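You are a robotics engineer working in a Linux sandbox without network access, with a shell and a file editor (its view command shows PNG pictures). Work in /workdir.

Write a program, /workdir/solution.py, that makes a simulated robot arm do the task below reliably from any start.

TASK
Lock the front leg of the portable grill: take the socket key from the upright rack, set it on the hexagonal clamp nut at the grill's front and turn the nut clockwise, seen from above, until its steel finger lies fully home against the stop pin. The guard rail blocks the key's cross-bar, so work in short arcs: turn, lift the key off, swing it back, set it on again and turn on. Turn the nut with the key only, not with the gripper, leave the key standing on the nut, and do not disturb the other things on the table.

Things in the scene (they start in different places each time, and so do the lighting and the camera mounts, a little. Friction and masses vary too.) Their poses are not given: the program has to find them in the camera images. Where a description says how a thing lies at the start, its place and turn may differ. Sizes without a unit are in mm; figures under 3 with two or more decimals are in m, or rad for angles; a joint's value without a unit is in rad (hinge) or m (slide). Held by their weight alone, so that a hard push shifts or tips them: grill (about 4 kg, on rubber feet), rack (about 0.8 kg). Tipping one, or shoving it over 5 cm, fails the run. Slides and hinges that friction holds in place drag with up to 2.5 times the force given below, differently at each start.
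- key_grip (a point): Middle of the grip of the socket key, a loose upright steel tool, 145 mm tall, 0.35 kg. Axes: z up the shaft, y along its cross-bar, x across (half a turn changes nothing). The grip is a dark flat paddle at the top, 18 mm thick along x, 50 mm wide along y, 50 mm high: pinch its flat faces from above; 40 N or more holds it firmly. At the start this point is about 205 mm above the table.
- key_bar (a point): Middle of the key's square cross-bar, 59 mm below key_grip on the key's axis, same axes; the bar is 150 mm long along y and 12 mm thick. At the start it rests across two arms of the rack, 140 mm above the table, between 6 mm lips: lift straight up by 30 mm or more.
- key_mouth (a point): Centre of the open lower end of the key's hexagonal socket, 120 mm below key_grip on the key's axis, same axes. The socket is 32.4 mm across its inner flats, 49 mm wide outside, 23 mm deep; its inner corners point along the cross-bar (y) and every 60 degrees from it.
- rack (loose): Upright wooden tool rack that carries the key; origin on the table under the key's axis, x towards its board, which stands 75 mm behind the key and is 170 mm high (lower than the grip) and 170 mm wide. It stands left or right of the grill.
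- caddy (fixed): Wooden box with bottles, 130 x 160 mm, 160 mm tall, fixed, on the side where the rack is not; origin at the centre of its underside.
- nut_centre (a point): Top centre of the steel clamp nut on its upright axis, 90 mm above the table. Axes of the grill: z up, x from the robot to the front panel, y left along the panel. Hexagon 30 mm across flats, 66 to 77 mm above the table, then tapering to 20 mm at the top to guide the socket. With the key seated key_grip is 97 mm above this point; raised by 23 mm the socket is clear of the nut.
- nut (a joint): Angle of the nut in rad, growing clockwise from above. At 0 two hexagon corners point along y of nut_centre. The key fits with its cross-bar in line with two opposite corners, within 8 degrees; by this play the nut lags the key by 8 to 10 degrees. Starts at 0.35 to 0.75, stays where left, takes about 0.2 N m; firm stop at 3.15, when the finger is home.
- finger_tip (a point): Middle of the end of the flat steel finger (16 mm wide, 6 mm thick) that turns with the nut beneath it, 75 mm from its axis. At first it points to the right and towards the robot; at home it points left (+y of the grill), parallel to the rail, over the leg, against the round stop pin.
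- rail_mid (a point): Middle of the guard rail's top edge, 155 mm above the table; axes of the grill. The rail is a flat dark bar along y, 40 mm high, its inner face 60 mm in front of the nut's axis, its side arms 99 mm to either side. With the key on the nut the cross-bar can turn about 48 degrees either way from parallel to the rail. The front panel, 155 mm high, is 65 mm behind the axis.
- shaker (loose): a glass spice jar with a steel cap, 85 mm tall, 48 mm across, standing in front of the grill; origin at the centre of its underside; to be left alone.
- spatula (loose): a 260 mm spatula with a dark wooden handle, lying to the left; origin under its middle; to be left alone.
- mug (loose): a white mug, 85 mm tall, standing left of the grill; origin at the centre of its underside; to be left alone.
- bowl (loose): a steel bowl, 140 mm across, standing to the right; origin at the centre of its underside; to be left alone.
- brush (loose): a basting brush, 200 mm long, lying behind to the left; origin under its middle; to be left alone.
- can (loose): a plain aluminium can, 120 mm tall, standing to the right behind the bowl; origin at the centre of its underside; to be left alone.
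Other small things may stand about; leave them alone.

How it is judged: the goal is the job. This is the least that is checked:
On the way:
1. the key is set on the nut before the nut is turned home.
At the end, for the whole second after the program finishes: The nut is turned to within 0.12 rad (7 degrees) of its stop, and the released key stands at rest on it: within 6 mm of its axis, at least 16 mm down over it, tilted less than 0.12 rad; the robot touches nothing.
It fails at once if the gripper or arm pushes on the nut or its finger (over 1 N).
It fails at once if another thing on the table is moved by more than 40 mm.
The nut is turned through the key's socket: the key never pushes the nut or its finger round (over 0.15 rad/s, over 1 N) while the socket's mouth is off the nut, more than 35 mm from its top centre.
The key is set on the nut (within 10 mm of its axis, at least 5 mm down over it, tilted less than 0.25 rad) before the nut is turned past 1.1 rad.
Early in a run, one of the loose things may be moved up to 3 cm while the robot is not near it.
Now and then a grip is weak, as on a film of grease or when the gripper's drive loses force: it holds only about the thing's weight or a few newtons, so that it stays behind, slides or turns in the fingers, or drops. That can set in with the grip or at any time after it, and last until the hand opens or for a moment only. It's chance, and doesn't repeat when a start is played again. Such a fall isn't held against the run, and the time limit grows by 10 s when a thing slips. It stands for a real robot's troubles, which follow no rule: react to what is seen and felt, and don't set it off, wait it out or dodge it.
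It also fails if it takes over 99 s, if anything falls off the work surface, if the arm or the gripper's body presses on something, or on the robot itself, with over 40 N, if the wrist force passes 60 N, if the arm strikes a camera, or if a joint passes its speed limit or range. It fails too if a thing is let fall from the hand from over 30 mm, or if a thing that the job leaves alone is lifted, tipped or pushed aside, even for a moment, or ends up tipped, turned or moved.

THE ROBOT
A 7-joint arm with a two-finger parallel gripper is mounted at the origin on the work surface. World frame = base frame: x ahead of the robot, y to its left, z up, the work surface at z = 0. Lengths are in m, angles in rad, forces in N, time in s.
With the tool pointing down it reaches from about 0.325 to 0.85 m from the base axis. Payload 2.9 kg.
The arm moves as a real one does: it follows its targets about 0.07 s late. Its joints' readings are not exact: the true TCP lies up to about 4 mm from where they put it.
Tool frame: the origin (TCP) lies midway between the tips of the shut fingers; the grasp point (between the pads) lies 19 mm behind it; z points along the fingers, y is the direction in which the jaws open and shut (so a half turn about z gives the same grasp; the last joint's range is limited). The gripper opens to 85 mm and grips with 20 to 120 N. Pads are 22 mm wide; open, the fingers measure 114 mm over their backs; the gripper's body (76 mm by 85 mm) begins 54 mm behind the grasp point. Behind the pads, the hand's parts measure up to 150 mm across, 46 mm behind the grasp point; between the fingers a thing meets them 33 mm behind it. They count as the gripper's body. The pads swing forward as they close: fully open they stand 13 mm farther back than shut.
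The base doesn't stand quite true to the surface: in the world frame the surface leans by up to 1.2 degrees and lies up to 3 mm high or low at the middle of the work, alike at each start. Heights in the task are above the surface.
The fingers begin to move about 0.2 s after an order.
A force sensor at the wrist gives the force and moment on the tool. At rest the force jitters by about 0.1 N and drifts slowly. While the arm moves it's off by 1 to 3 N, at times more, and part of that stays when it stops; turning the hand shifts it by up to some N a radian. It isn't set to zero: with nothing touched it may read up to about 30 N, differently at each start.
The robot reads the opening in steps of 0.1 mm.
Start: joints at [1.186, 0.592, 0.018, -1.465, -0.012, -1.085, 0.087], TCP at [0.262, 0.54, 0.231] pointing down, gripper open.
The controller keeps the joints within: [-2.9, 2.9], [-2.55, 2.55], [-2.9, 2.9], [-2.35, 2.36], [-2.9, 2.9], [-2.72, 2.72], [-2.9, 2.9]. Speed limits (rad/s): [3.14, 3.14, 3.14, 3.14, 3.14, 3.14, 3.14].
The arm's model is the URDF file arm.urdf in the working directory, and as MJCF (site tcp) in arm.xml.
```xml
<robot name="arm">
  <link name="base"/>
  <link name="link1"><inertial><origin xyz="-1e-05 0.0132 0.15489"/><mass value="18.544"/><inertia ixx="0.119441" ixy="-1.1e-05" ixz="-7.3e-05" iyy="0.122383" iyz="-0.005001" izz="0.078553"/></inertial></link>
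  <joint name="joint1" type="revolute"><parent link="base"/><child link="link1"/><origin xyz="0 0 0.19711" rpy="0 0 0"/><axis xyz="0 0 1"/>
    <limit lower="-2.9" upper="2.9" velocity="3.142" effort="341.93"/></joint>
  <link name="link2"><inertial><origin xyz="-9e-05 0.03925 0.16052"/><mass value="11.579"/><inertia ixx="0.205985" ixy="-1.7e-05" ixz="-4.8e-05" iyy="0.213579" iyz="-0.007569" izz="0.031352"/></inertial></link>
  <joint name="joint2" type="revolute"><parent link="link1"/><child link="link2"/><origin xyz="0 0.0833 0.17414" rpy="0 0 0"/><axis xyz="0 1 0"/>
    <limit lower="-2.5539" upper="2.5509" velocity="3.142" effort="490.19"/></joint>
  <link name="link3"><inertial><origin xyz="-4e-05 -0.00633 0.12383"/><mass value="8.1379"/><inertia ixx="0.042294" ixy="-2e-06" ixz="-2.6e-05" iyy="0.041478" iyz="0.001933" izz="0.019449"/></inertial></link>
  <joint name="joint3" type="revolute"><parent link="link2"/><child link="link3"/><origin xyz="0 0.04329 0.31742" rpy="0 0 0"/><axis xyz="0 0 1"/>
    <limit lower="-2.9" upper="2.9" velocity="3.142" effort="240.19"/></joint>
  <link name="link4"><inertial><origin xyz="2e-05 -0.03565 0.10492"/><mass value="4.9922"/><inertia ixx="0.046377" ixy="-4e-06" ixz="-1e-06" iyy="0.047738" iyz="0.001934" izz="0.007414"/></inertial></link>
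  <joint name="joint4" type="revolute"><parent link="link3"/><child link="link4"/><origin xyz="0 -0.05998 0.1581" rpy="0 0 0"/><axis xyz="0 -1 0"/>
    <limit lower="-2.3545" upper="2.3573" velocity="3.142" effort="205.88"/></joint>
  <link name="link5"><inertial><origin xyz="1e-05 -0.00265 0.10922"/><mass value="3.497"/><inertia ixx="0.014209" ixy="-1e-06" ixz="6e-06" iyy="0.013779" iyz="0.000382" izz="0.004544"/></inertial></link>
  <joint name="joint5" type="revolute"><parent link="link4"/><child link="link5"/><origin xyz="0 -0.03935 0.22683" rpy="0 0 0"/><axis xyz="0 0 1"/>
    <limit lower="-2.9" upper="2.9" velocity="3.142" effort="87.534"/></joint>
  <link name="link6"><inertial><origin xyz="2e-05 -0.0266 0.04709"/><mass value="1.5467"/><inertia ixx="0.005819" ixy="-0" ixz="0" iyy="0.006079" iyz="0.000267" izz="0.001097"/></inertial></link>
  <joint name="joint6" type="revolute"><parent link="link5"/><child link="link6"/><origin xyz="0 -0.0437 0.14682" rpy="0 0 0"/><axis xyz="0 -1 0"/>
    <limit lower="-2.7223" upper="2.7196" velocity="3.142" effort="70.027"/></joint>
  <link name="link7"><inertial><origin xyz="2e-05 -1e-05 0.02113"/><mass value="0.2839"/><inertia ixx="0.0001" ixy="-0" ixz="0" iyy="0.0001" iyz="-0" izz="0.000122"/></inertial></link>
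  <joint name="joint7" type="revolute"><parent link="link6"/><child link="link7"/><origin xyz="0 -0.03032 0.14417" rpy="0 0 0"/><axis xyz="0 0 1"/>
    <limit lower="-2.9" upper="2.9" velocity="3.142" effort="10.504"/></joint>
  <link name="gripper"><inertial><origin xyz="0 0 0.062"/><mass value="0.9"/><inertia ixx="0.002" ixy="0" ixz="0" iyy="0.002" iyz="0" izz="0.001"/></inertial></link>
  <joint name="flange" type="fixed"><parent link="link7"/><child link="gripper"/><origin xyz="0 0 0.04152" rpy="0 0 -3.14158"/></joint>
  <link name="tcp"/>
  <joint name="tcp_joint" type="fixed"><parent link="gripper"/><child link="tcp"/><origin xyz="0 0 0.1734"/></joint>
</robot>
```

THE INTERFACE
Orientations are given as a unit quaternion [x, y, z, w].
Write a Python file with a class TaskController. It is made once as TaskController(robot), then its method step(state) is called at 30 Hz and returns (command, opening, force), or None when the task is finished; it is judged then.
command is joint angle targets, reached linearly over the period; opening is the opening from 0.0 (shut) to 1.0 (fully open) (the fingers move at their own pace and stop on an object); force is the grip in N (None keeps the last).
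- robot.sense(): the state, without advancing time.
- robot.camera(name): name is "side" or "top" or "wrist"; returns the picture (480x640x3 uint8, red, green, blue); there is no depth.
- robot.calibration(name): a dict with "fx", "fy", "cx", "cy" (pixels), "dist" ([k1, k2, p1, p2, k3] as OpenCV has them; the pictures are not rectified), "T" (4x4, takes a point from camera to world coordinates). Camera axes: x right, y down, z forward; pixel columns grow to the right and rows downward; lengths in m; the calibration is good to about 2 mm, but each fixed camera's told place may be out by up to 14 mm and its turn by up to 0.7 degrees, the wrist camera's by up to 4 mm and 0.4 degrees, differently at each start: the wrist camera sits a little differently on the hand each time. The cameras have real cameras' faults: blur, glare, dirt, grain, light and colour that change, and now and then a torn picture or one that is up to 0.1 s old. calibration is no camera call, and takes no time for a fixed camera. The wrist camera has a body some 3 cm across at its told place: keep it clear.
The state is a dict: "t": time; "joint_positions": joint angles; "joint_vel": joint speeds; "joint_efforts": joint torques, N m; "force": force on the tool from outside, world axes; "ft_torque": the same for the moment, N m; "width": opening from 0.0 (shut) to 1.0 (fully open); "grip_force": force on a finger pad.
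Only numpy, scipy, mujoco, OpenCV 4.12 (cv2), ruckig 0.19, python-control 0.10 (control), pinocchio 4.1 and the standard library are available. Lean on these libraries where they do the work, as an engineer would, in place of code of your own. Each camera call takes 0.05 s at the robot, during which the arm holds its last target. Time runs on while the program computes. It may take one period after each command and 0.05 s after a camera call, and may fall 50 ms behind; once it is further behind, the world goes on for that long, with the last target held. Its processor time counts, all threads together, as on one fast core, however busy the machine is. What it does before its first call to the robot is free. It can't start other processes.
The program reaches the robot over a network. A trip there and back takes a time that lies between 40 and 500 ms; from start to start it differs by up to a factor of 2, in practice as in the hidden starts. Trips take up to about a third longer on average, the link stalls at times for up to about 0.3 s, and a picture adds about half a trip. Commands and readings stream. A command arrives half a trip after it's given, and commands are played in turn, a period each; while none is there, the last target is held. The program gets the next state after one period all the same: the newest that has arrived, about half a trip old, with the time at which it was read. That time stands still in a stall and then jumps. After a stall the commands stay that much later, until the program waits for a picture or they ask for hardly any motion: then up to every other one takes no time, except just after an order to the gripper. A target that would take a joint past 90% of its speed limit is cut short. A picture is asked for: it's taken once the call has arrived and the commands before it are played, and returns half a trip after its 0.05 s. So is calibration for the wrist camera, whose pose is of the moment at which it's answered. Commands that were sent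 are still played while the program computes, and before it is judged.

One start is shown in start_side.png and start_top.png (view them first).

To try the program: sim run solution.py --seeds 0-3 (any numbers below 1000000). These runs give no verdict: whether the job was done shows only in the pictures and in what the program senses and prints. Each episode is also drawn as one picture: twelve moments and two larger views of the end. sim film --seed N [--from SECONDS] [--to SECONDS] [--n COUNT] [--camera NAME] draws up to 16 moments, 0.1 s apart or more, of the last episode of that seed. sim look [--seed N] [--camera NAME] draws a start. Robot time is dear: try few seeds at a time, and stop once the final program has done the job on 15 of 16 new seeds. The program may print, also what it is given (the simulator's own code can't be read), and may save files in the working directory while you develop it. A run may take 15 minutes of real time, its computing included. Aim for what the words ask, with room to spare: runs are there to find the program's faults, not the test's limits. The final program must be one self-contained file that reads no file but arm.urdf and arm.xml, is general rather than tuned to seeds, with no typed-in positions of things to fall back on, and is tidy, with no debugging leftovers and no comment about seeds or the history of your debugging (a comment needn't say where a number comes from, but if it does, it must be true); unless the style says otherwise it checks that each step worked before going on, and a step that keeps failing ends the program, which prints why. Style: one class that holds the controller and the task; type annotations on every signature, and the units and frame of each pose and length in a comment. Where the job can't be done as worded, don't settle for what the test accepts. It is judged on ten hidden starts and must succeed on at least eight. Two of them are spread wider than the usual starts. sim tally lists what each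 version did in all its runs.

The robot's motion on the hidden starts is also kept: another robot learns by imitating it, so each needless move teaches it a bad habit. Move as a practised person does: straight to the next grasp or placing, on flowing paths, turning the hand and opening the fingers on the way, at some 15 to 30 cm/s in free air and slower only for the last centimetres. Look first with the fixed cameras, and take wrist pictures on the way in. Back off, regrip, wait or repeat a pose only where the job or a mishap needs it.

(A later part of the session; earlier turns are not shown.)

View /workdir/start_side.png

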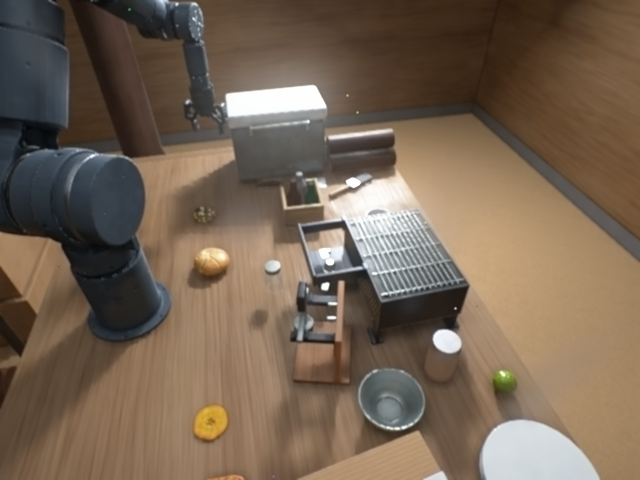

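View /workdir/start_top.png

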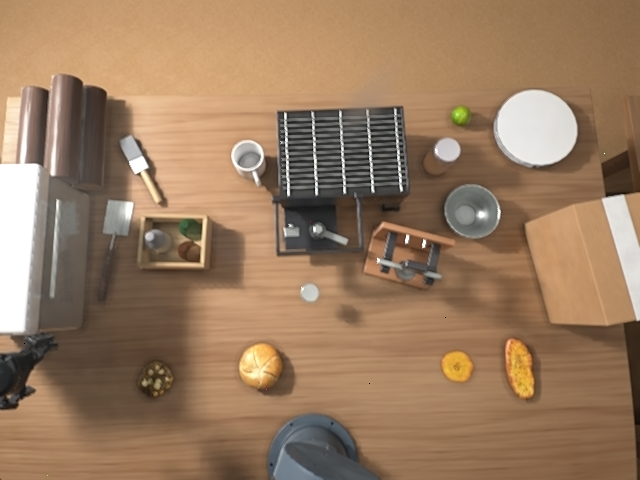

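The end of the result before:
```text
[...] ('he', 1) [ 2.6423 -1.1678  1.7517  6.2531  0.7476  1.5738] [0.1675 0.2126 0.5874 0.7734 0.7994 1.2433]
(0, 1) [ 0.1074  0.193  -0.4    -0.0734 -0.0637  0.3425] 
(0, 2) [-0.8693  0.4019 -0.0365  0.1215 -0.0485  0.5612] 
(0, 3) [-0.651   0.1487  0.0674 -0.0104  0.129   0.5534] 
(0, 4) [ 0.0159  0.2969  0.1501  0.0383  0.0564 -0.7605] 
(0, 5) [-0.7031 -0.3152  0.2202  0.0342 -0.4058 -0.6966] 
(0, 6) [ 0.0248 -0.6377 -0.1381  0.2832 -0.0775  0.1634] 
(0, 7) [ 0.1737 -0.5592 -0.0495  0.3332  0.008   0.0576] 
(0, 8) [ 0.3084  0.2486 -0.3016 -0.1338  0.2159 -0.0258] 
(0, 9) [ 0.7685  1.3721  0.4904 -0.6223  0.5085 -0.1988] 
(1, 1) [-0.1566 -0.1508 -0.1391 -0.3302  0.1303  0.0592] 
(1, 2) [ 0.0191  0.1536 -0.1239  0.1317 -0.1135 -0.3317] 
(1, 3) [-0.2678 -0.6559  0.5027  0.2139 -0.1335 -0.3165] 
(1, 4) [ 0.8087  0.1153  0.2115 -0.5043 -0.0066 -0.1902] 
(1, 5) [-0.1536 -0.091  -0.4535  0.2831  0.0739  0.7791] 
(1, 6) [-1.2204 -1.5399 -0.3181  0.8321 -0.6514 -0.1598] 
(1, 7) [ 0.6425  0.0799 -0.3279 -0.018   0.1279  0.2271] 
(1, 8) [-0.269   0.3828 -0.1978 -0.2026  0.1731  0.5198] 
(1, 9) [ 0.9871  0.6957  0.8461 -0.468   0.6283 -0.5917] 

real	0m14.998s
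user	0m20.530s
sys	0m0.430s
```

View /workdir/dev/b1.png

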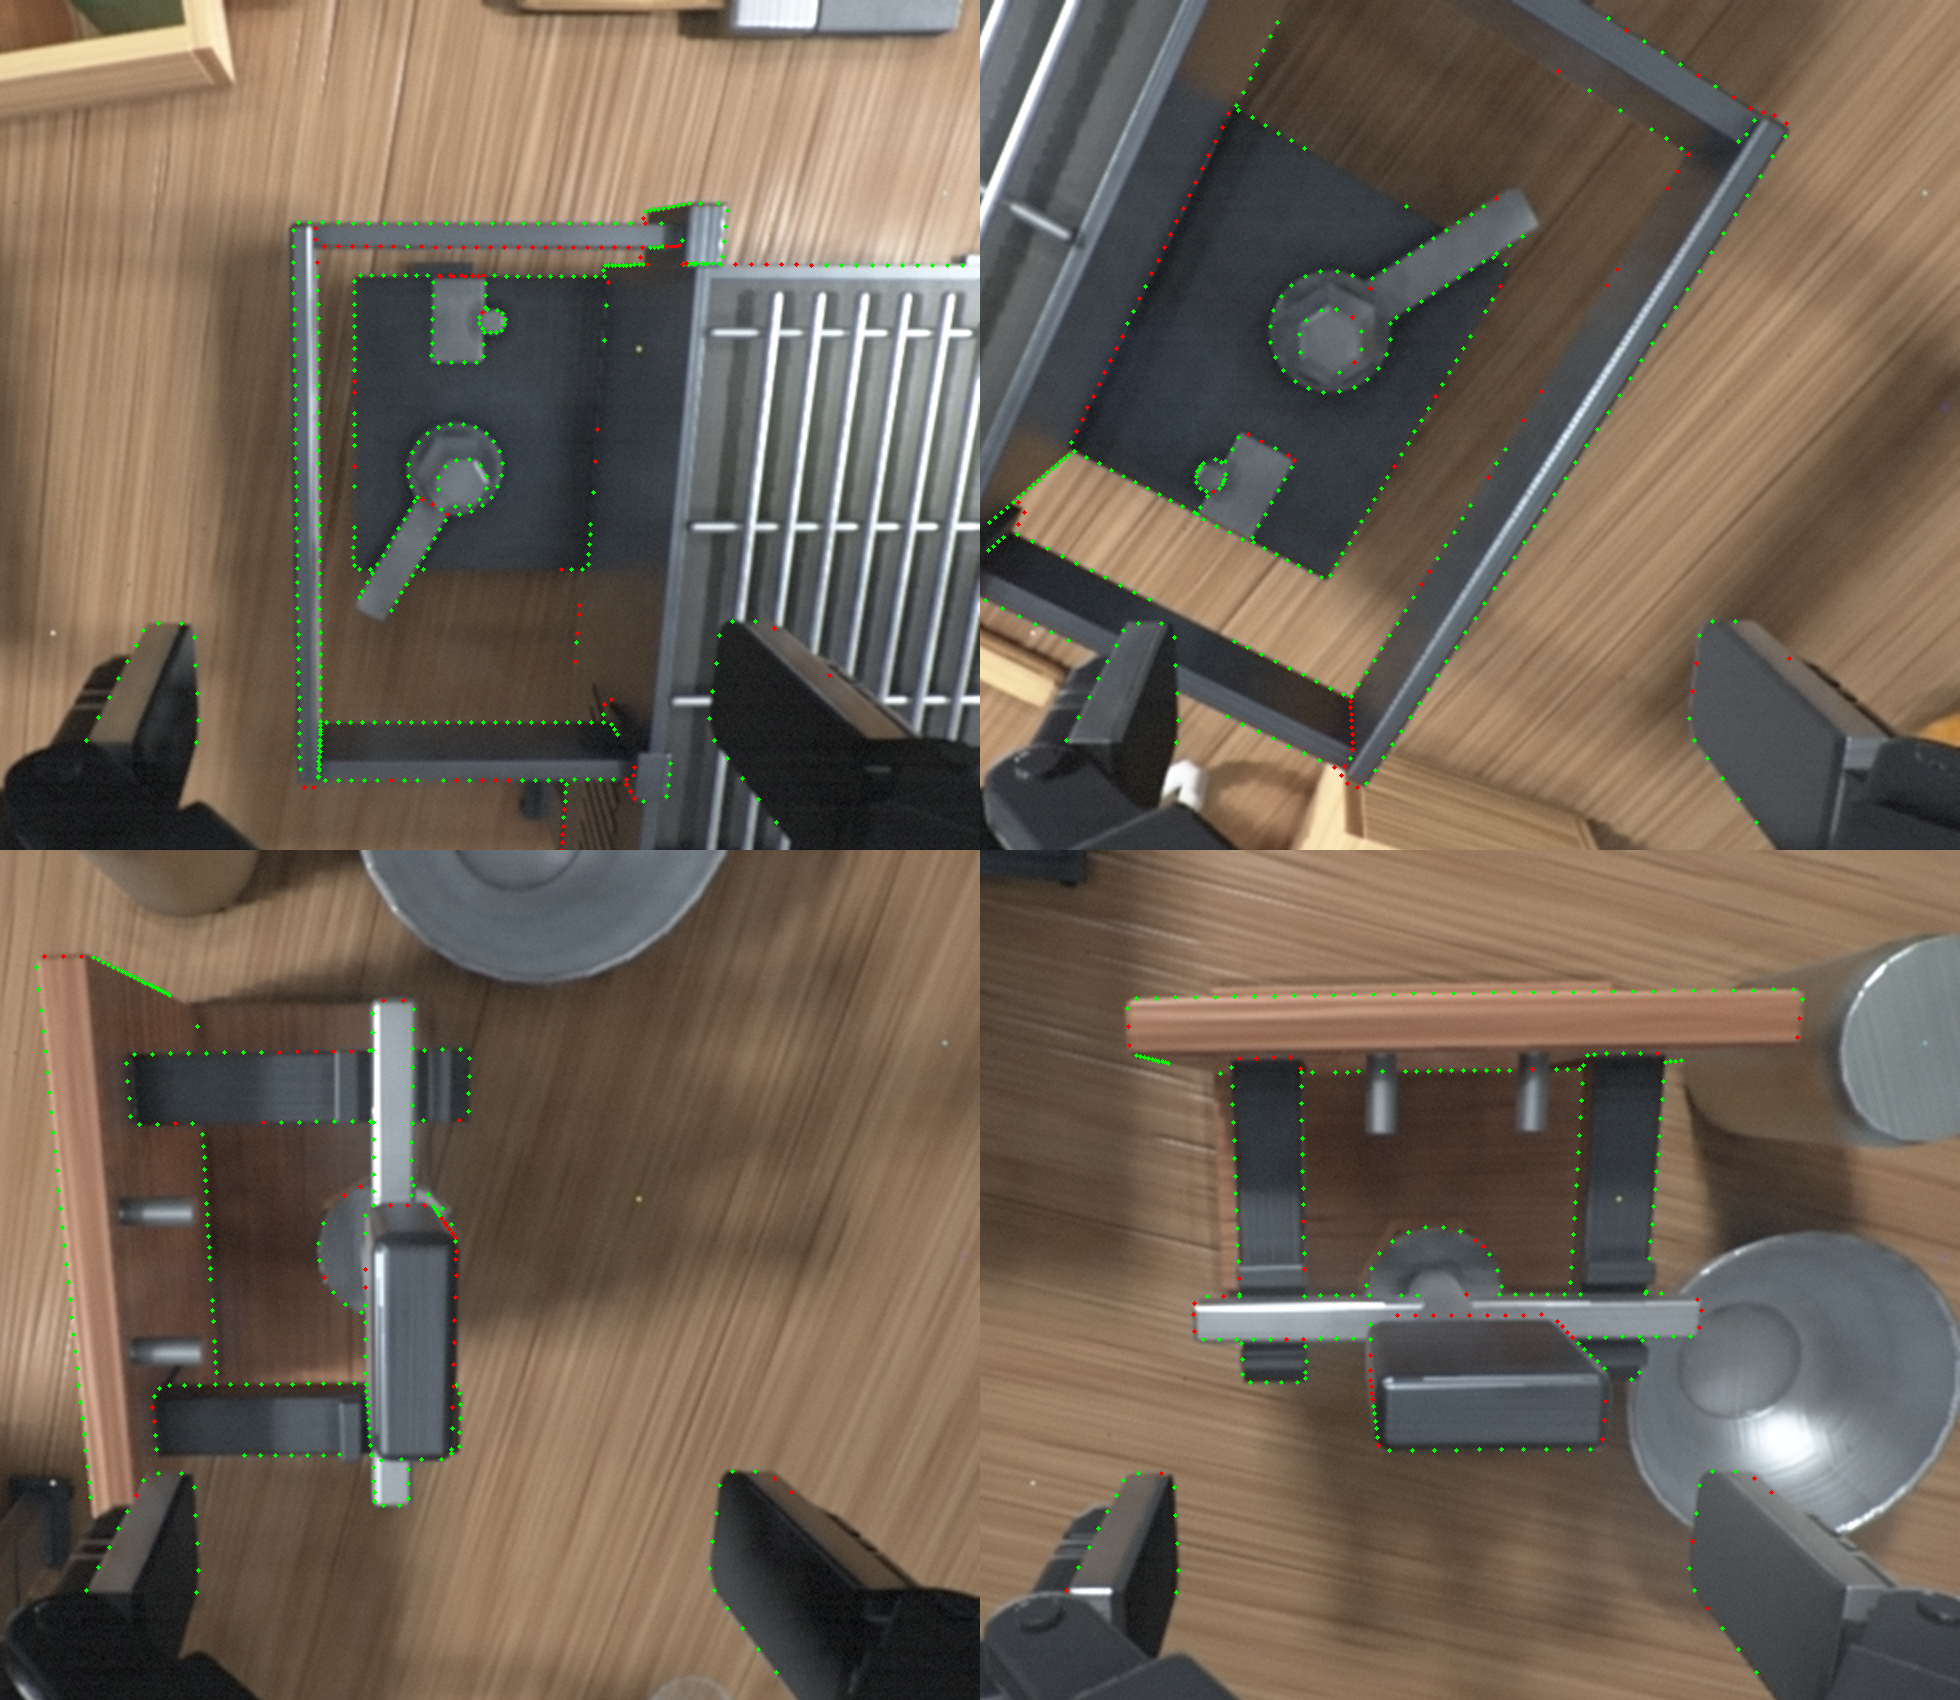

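```bash
cd /workdir/dev; sed -i "s/B('ri','qx0','ai','ao','rb','atop'),B('ri','qx0','-ao','-ai','rb','atop')/B('ri','qx0','ai','ao','ab','atop'),B('ri','qx0','-ao','-ai','ab','atop')/; s/B('ro','ri','-ao','ao','rb',155)/B('ro','ri','-rw','rw','rb',155)/; s/D=dict(ro=-68,/D=dict(ab=120,rw=103,sh=100,qb=110,pb=55,bp=12,ro=-67,/; s/atop=155,px0=-46,pyl=82,pyr=-52,pz=52,pzb=46,lx=11,ly0=46,ly1=81,lz=57,pinx=13,piny=63/atop=150,px0=-45,pyl=85,pyr=-50,pz=58,pzb=52,lx=11,ly0=48,ly1=85,lz=60,pinx=13,piny=66/; s/,110,'qz'/,'qb','qz'/g; s/'wl',50,155/'wl','pb',155/; s/'bw',12,/'bw','bp',/; s/FIX=dict(ri=.01,/FIX=dict(ri=1,bx0=.5,/; s/sz=115/sz=118/;s/fz=63/fz=65/" ba.py; python ba.py | cut -c1-1500
```

View /workdir/dev/b0.png

```text
[[-0.001  -0.9642 -0.2651  0.0671]
 [ 1.     -0.0008 -0.0008 -0.0212]
 [ 0.0005 -0.2651  0.9642 -0.1427]
 [ 0.      0.      0.      1.    ]]
14 6913 1.255247591811074
12 6856 0.9267228157786754
10 6812 0.8355824003976967
8 6765 0.729377126965705
6 6725 0.48588104590723863
4 6756 0.4270973883491942
4 6764 0.4273324161635398
3 6723 0.37757515637695827
3 6858 0.37880268230108705
2 6703 0.3194096642237616
2 6664 0.3091830315360238
{'ab': '120.6+-0.3', 'rw': '102.3+-0.3', 'sh': '100.0+-5.0', 'qb': '114.7+-0.6', 'pb': '50.7+-0.6', 'bp': '14.4+-1.2', 'ro': '-67.1+-0.2', 'ri': '-60.5+-0.2', 'rb': '117.7+-0.3', 'ao': '103.1+-0.3', 'ai': '95.5+-0.3', 'atop': '150.1+-0.3', 'px0': '-45.3+-0.2', 'pyl': '85.1+-0.2', 'pyr': '-50.1+-0.2', 'pz': '58.8+-0.4', 'pzb': '61.3+-1.7', 'lx': '11.1+-0.1', 'ly0': '48.0+-0.2', 'ly1': '84.8+-0.3', 'lz': '62.0+-0.7', 'pinx': '13.6+-0.2', 'piny': '66.2+-0.2', 'pinr': '5.0+-0.1', 'pinz': '72.3+-1.0', 'colr': '21.5+-0.1', 'colz': '65.1+-0.6', 'fz': '66.9+-0.5', 'fw': '7.7+-0.1', 'fl': '75.0+-0.3', 'panel': '65.3+-0.2', 'pi': '70.0+-5.0', 'wl': '89.9+-0.3', 'qx0': '61.2+-0.2', 'qx1': '72.9+-0.2', 'qy0': '89.9+-0.3', 'qy1': '109.1+-0.3', 'qz': '155.5+-0.4', 'hexr': '11.6+-0.1', 'bx0': '75.0+-0.5', 'bx1': '88.6+-0.5', 'bw': '84.8+-0.3',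 'bz': '170.0+-0.5', 'ay0': '42.7+-0.2', 'ay1': '62.3+-0.2', 'ax': '-22.9+-0.6', 'az': '141.5+-0.4', 'azb': '127.6+-0.6', 'sr': '22.7+-0.1', 'sz': '118.7+-0.8', 'barl': '74.8+-0.2', 'barw': '5.3+-0.1', 'barz': '152.0+-0.0', 'gx': '8.5+-0.1', 'gy': '23.6+-0.1', 'gz0': '179.7+-0.4', 'gz1': '229.8+-0.3', 'pady': '42.5+-0.1', 'padt': '7.4+-0.1', 'padx': '10.0+-0.1', 'padz': '-13.1+-0.5', 'padz0': '-50.0+-5.0'}
('grill', 0) [ 636.3026 -100.8387    1.4807  -14.0865   -5.9031 -174.6235] 
('rack', 0) [ 277.138  -340.964    -0.4417  -13.8405   -1.0303 -163.3325] 
('key', 0) [-0.9183  0.3391 -0.0001 -1.1739 -0.0607  7.7303] 
('nut', 0) [554.4175] 
('he', 0) [-1.7591 -2.1152  1.9116  6.095   3.6081  5.2305] [0.181  0.2305 0.6359 0.8235 0.8195 1.2183]
('grill', 1) [612.1345 130.8701  -1.9762 -19.8604  -2.735  163.5497] 
('rack', 1) [ 586.8574 -250.4042    1.4119  -18.6222    3.0662  250.0342] 
('key', 1) [-0.5615  0.1721  0.0001  0.0695 -0.5602 -0.8701] 
('nut', 1) [501.4401] 
('he', 1) [ 2.5746 -1.354   1.4765  5.5889  0.9154  1.9391] [0.1711 0.2298 0.6382 0.8264 0.7935 1.2383]
(0, 1) [ 0.174   0.0336 -0.2272  0.0518 -0.074   0.1571] 
(0, 2) [-0.8646  0.3065 -0.1667  0.016  -0.0425  0.1821] 
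(0, 3) [-0.555   0.226   0.1154 -0.0659  0.1745  0.4929] 
(0, 4) [-0.0181  0.1898  0.1748 -0.0391 -0.0214 -0.4094] 
(0, 5) [-0.6433 -0.3642  0.105   0.098  -0.3545 -0.4229] 
(0, 6) [ 0.0546 -0.6437 -0.133   0.2481 -0.0556  0.1643] 
(0, 7) [ 0.1385 -0.5388 -0.0678  0.2831 -0.0175 -0.039 ] 
(0, 8) [ 0.294   0.2916 -0.2612 -0.107   0.2008  0.0036] 
(0, 9) [ 0.7217  1.3792  0.4633 -0.5261  0.4578 -0.1324] 
(1, 1) [-0.0336 -0.3327 -0.2903 -0.4269  0.0181  0.3475] 
(1, 2) [-0.0503  0.1352  0.2013  0.219   0.0683 -0.0997] 
(1, 3) [-0.206  -0.5734  0.2062  0.1666 -0.0342 -0.6264] 
(1, 4) [ 0.7511  0.0954  0.2995 -0.4959 -0.0476 -0.1694] 
(1, 5) [-0.0721 -0.1752 -0.419   0.2642  0.0414  0.5483] 
(1, 6) [-1.2042 -1.548  -0.3536  0.8289 -0.6424 -0.1755] 
(1, 7) [ 0.5914  0.0861 -0.3424  0.0922  0.1112  0.2423] 
(1, 8) [-0.3328  0.47   -0.1436 -0.2155  0.0747  0.5056] 
(1, 9) [ 0.9065  0.6904  0.8419 -0.4735  0.628  -0.5771]
```

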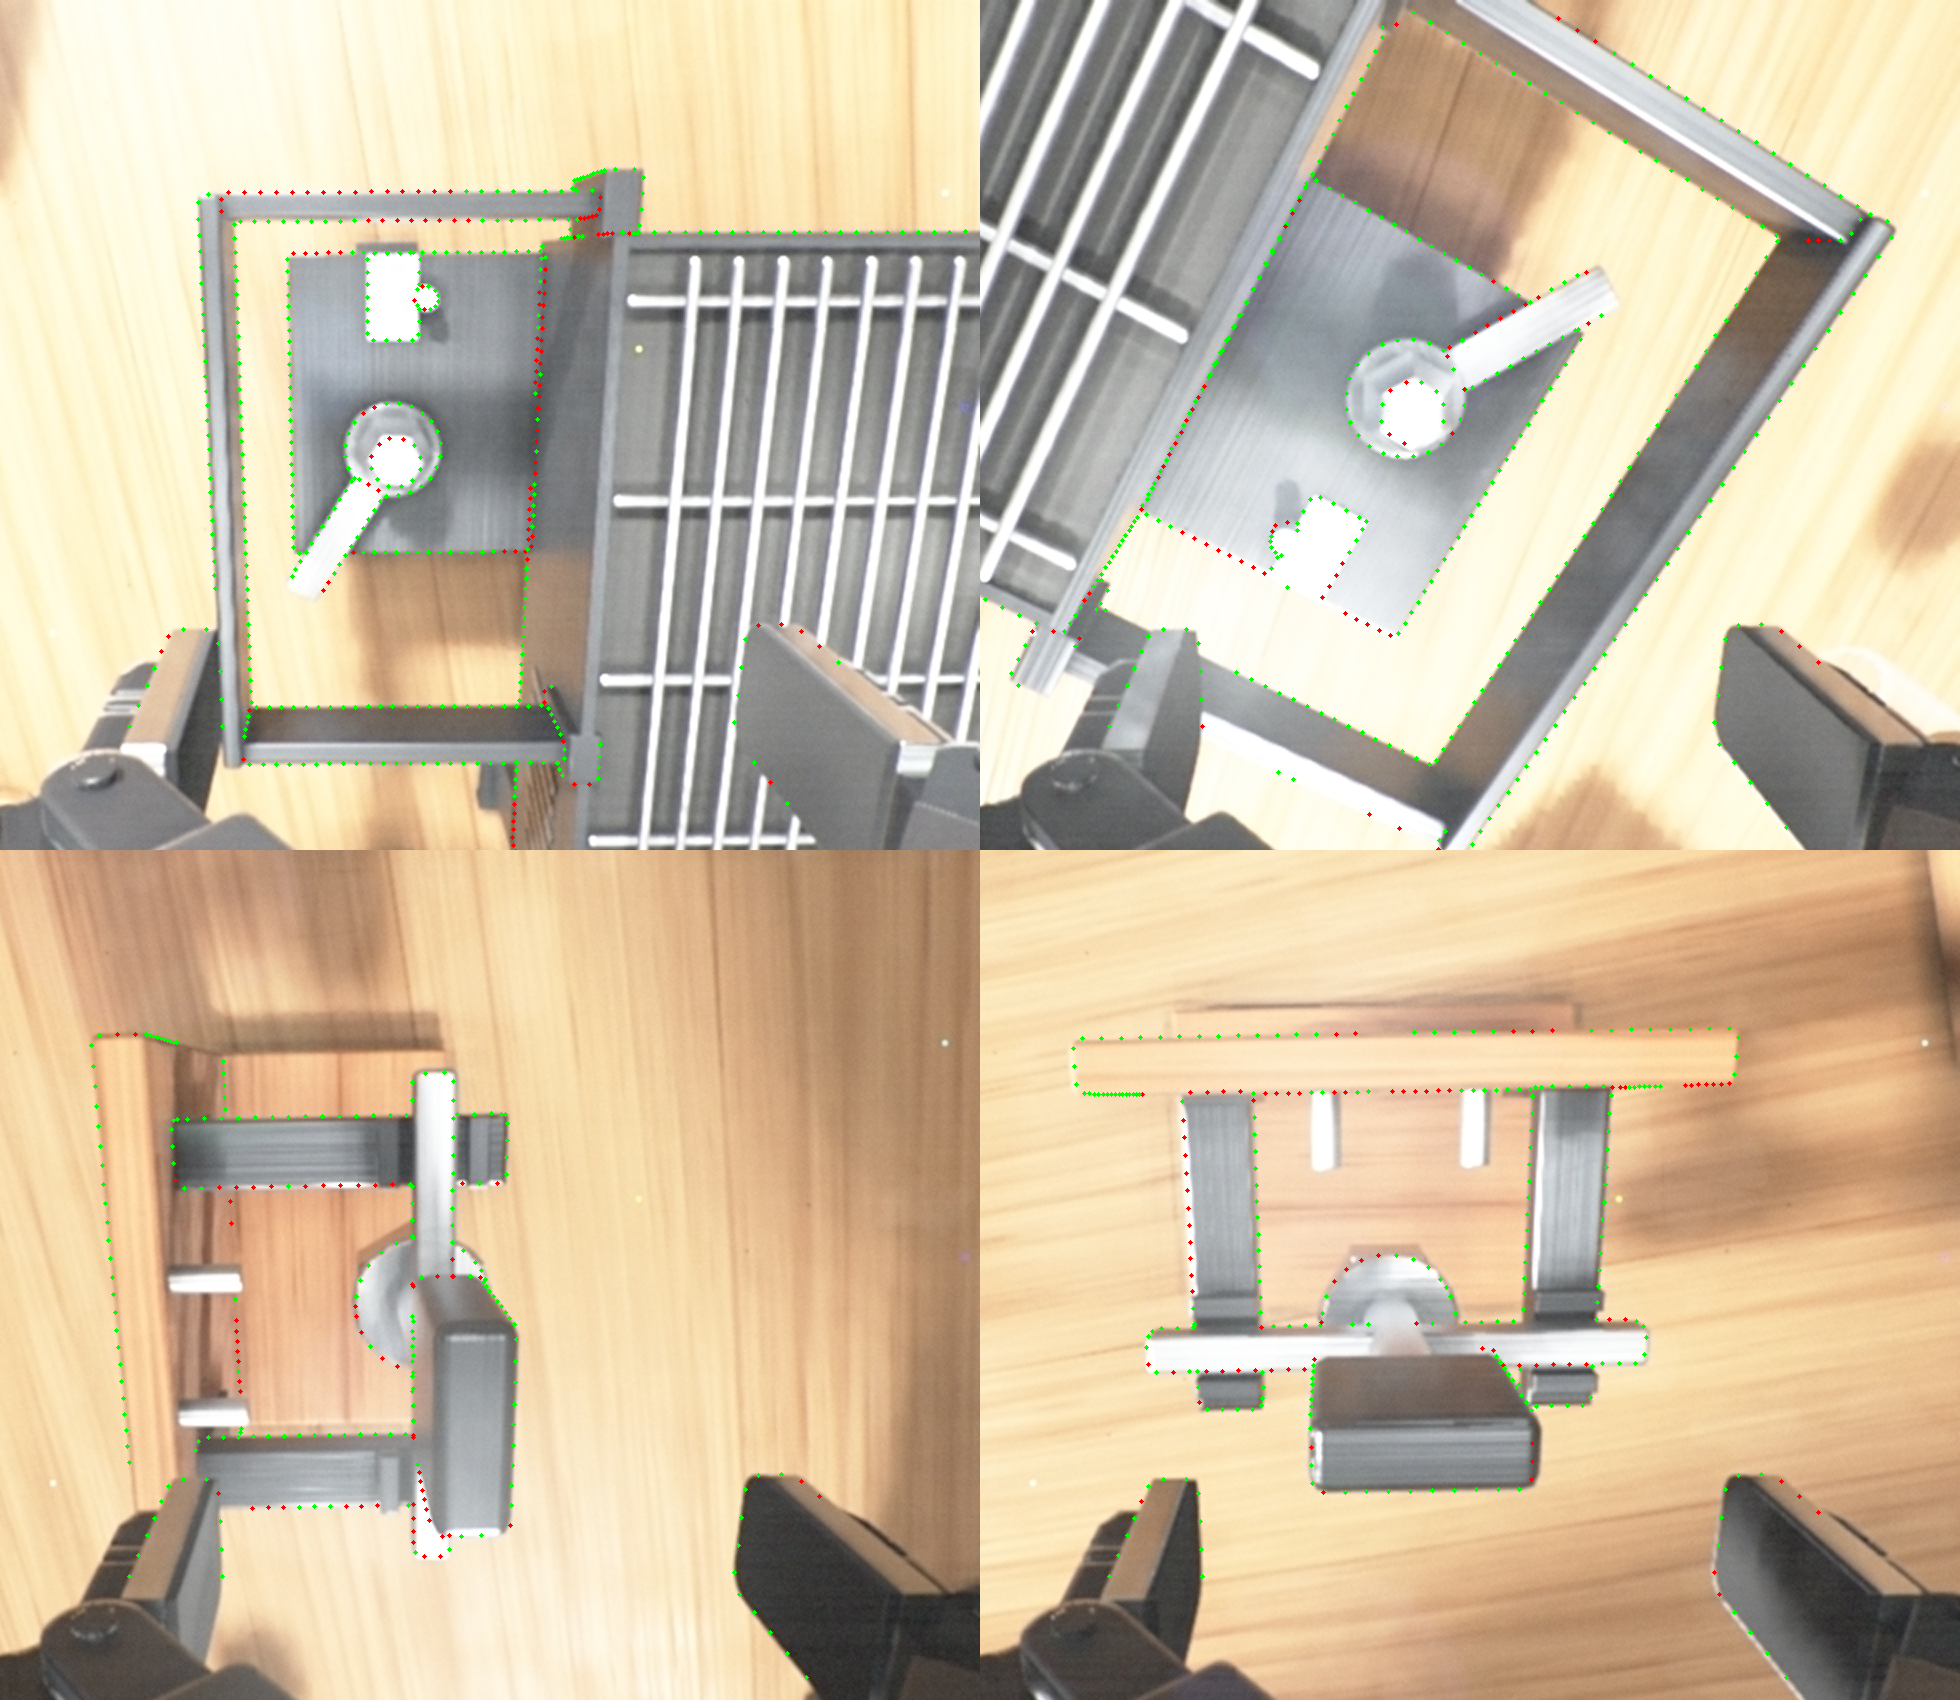

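```bash
cd /workdir; mkdir -p dev/top; for s in $(seq 0 39); do f=$(sim look --seed $s --camera top | awk '{print $2}'); cp $f dev/top/$s.png; done; cd dev; python -c "
from common import *
I=[cv2.imread(f'top/{i}.png')[40:420,0:560] for i in range(6,26)]
cv2.imwrite('m.png',cv2.resize(np.vstack([np.hstack(I[i:i+4]) for i in range(0,20,4)]),None,fx=.85,fy=.85,interpolation=cv2.INTER_AREA))
d=pickle.load(open(sorted(glob.glob('p0_*'))[0],'rb'))
print(back(d['wrist'][1],[(415,135),(355,0)],0), back(d['top'][1],[(85,310),(97,180)],0))
for z in (.2,.24,.28): print(z,back(d['wrist'][1],[(545,175),(475,0)],z), back(d['top'][1],[(25,311),(44,146)],z),back(d['side'][1],[(217,115),(315,108)],z))
"
```

View /workdir/dev/m.png

```text
[[0.3326 0.5587 0.    ]
 [0.3301 0.6714 0.    ]] [[0.3401 0.5615 0.    ]
 [0.6772 0.5621 0.    ]]
0.2 [[0.3377 0.5501 0.2   ]
 [0.3345 0.6185 0.2   ]] [[0.3368 0.5992 0.2   ]
 [0.7002 0.5981 0.2   ]] [[0.3192 0.6825 0.2   ]
 [0.6841 0.6433 0.2   ]]
0.24 [[0.3214 0.5641 0.24  ]
 [0.319  0.6158 0.24  ]] [[0.3366 0.5775 0.24  ]
 [0.6865 0.5764 0.24  ]] [[0.321  0.5988 0.24  ]
 [0.6656 0.5618 0.24  ]]
0.28 [[0.305  0.578  0.28  ]
 [0.3034 0.6132 0.28  ]] [[0.3364 0.5557 0.28  ]
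 [0.6728 0.5547 0.28  ]] [[0.3228 0.5151 0.28  ]
 [0.6472 0.4802 0.28  ]]
```

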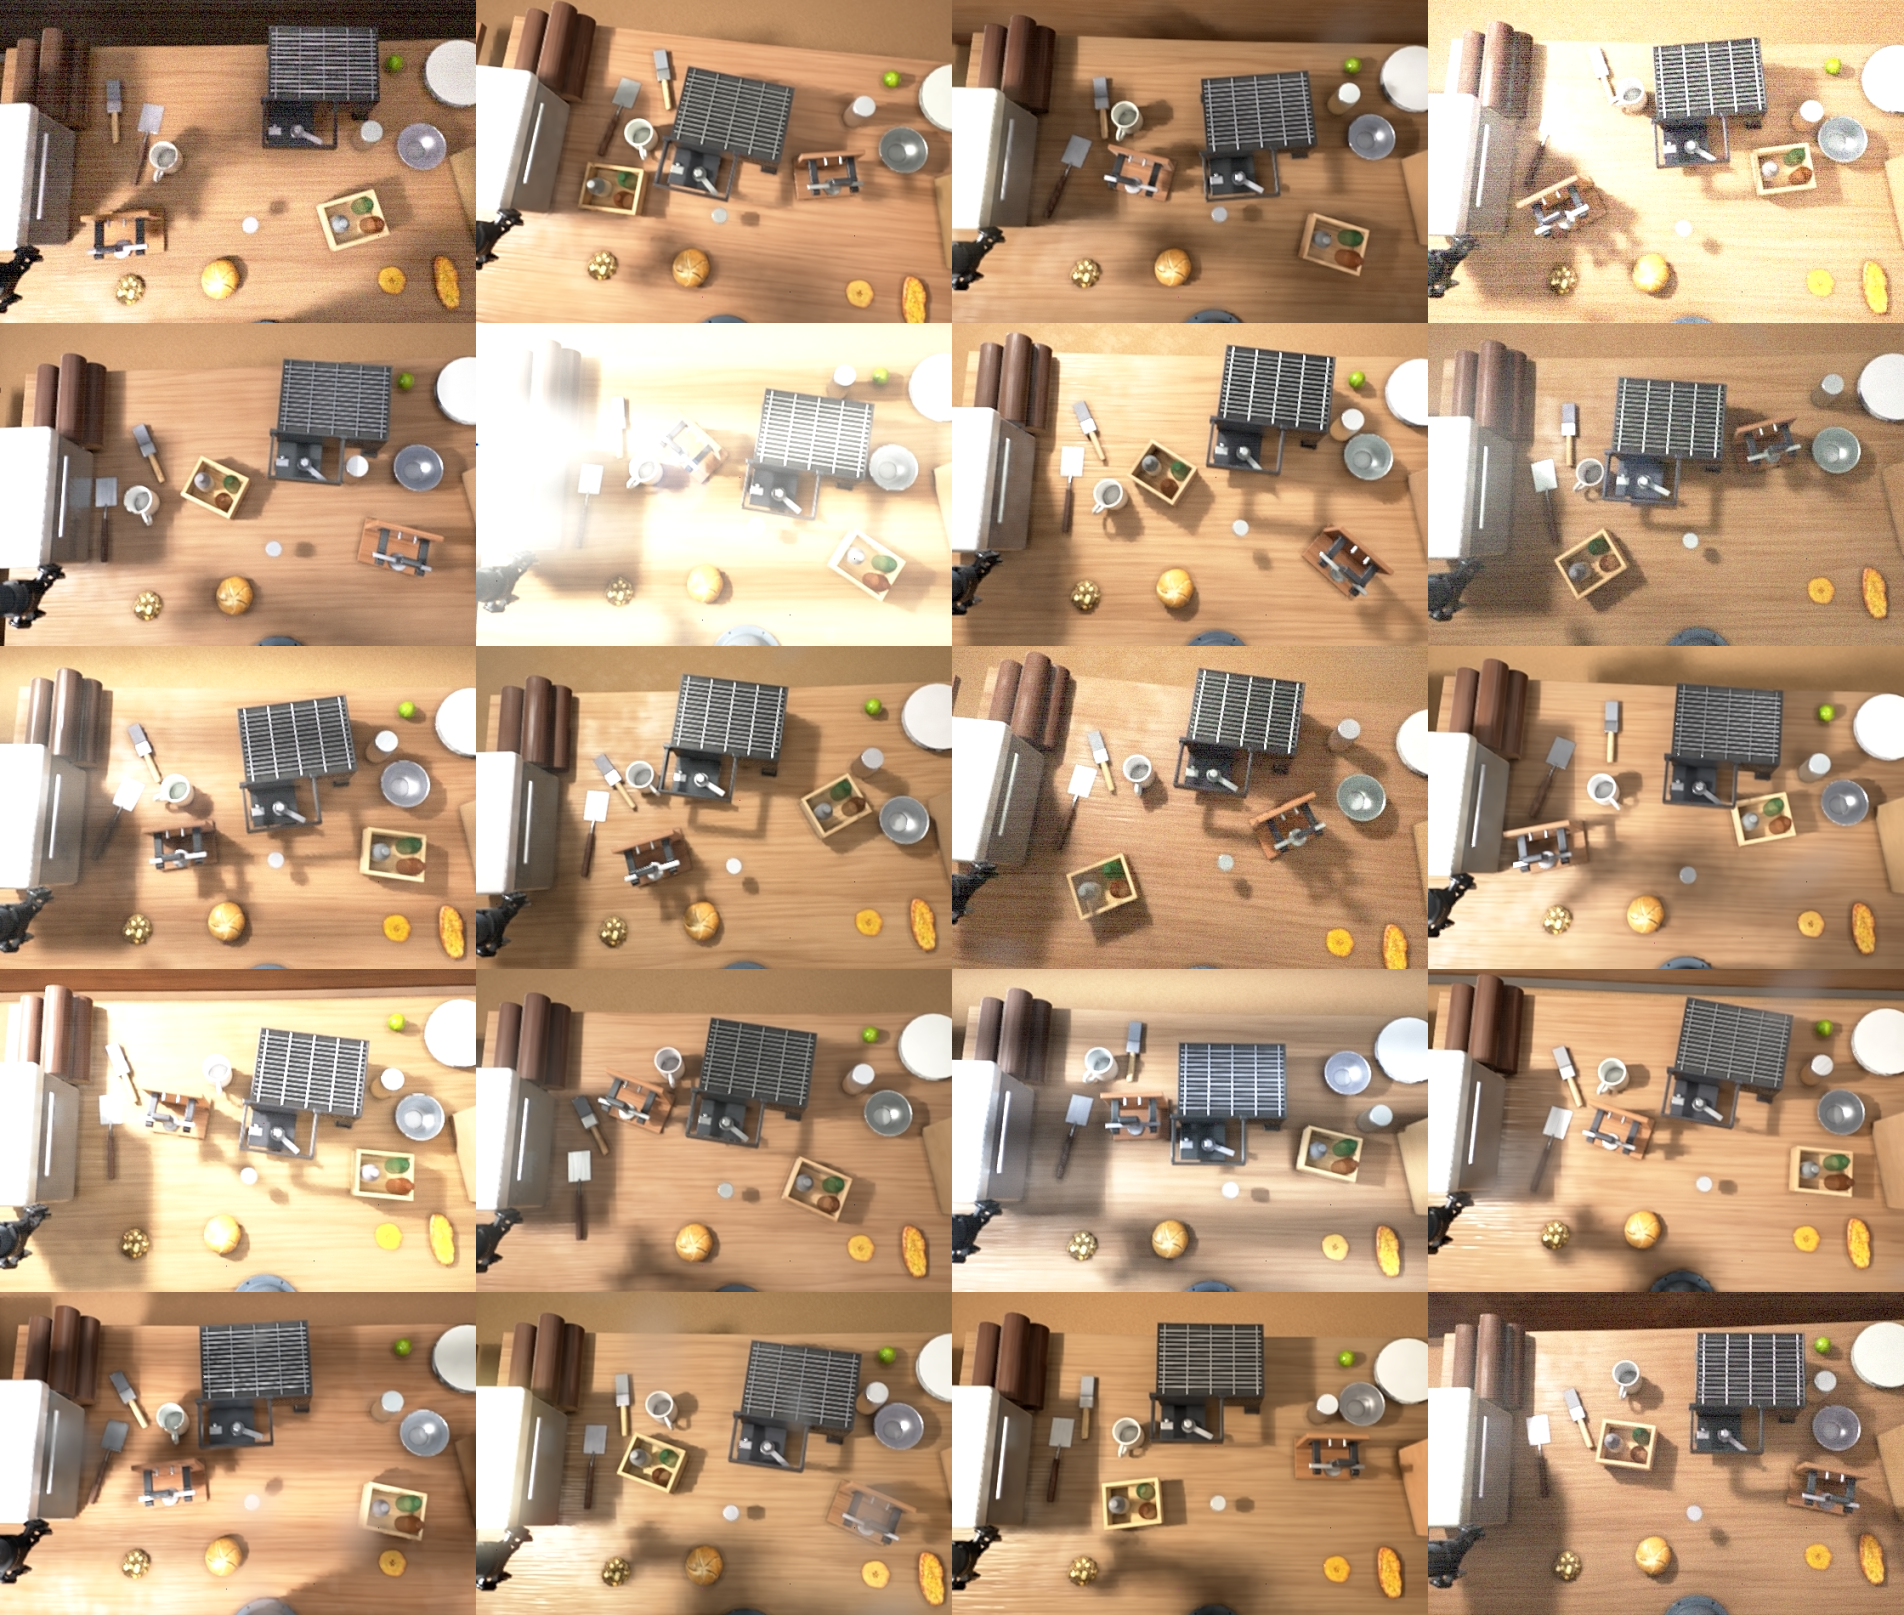

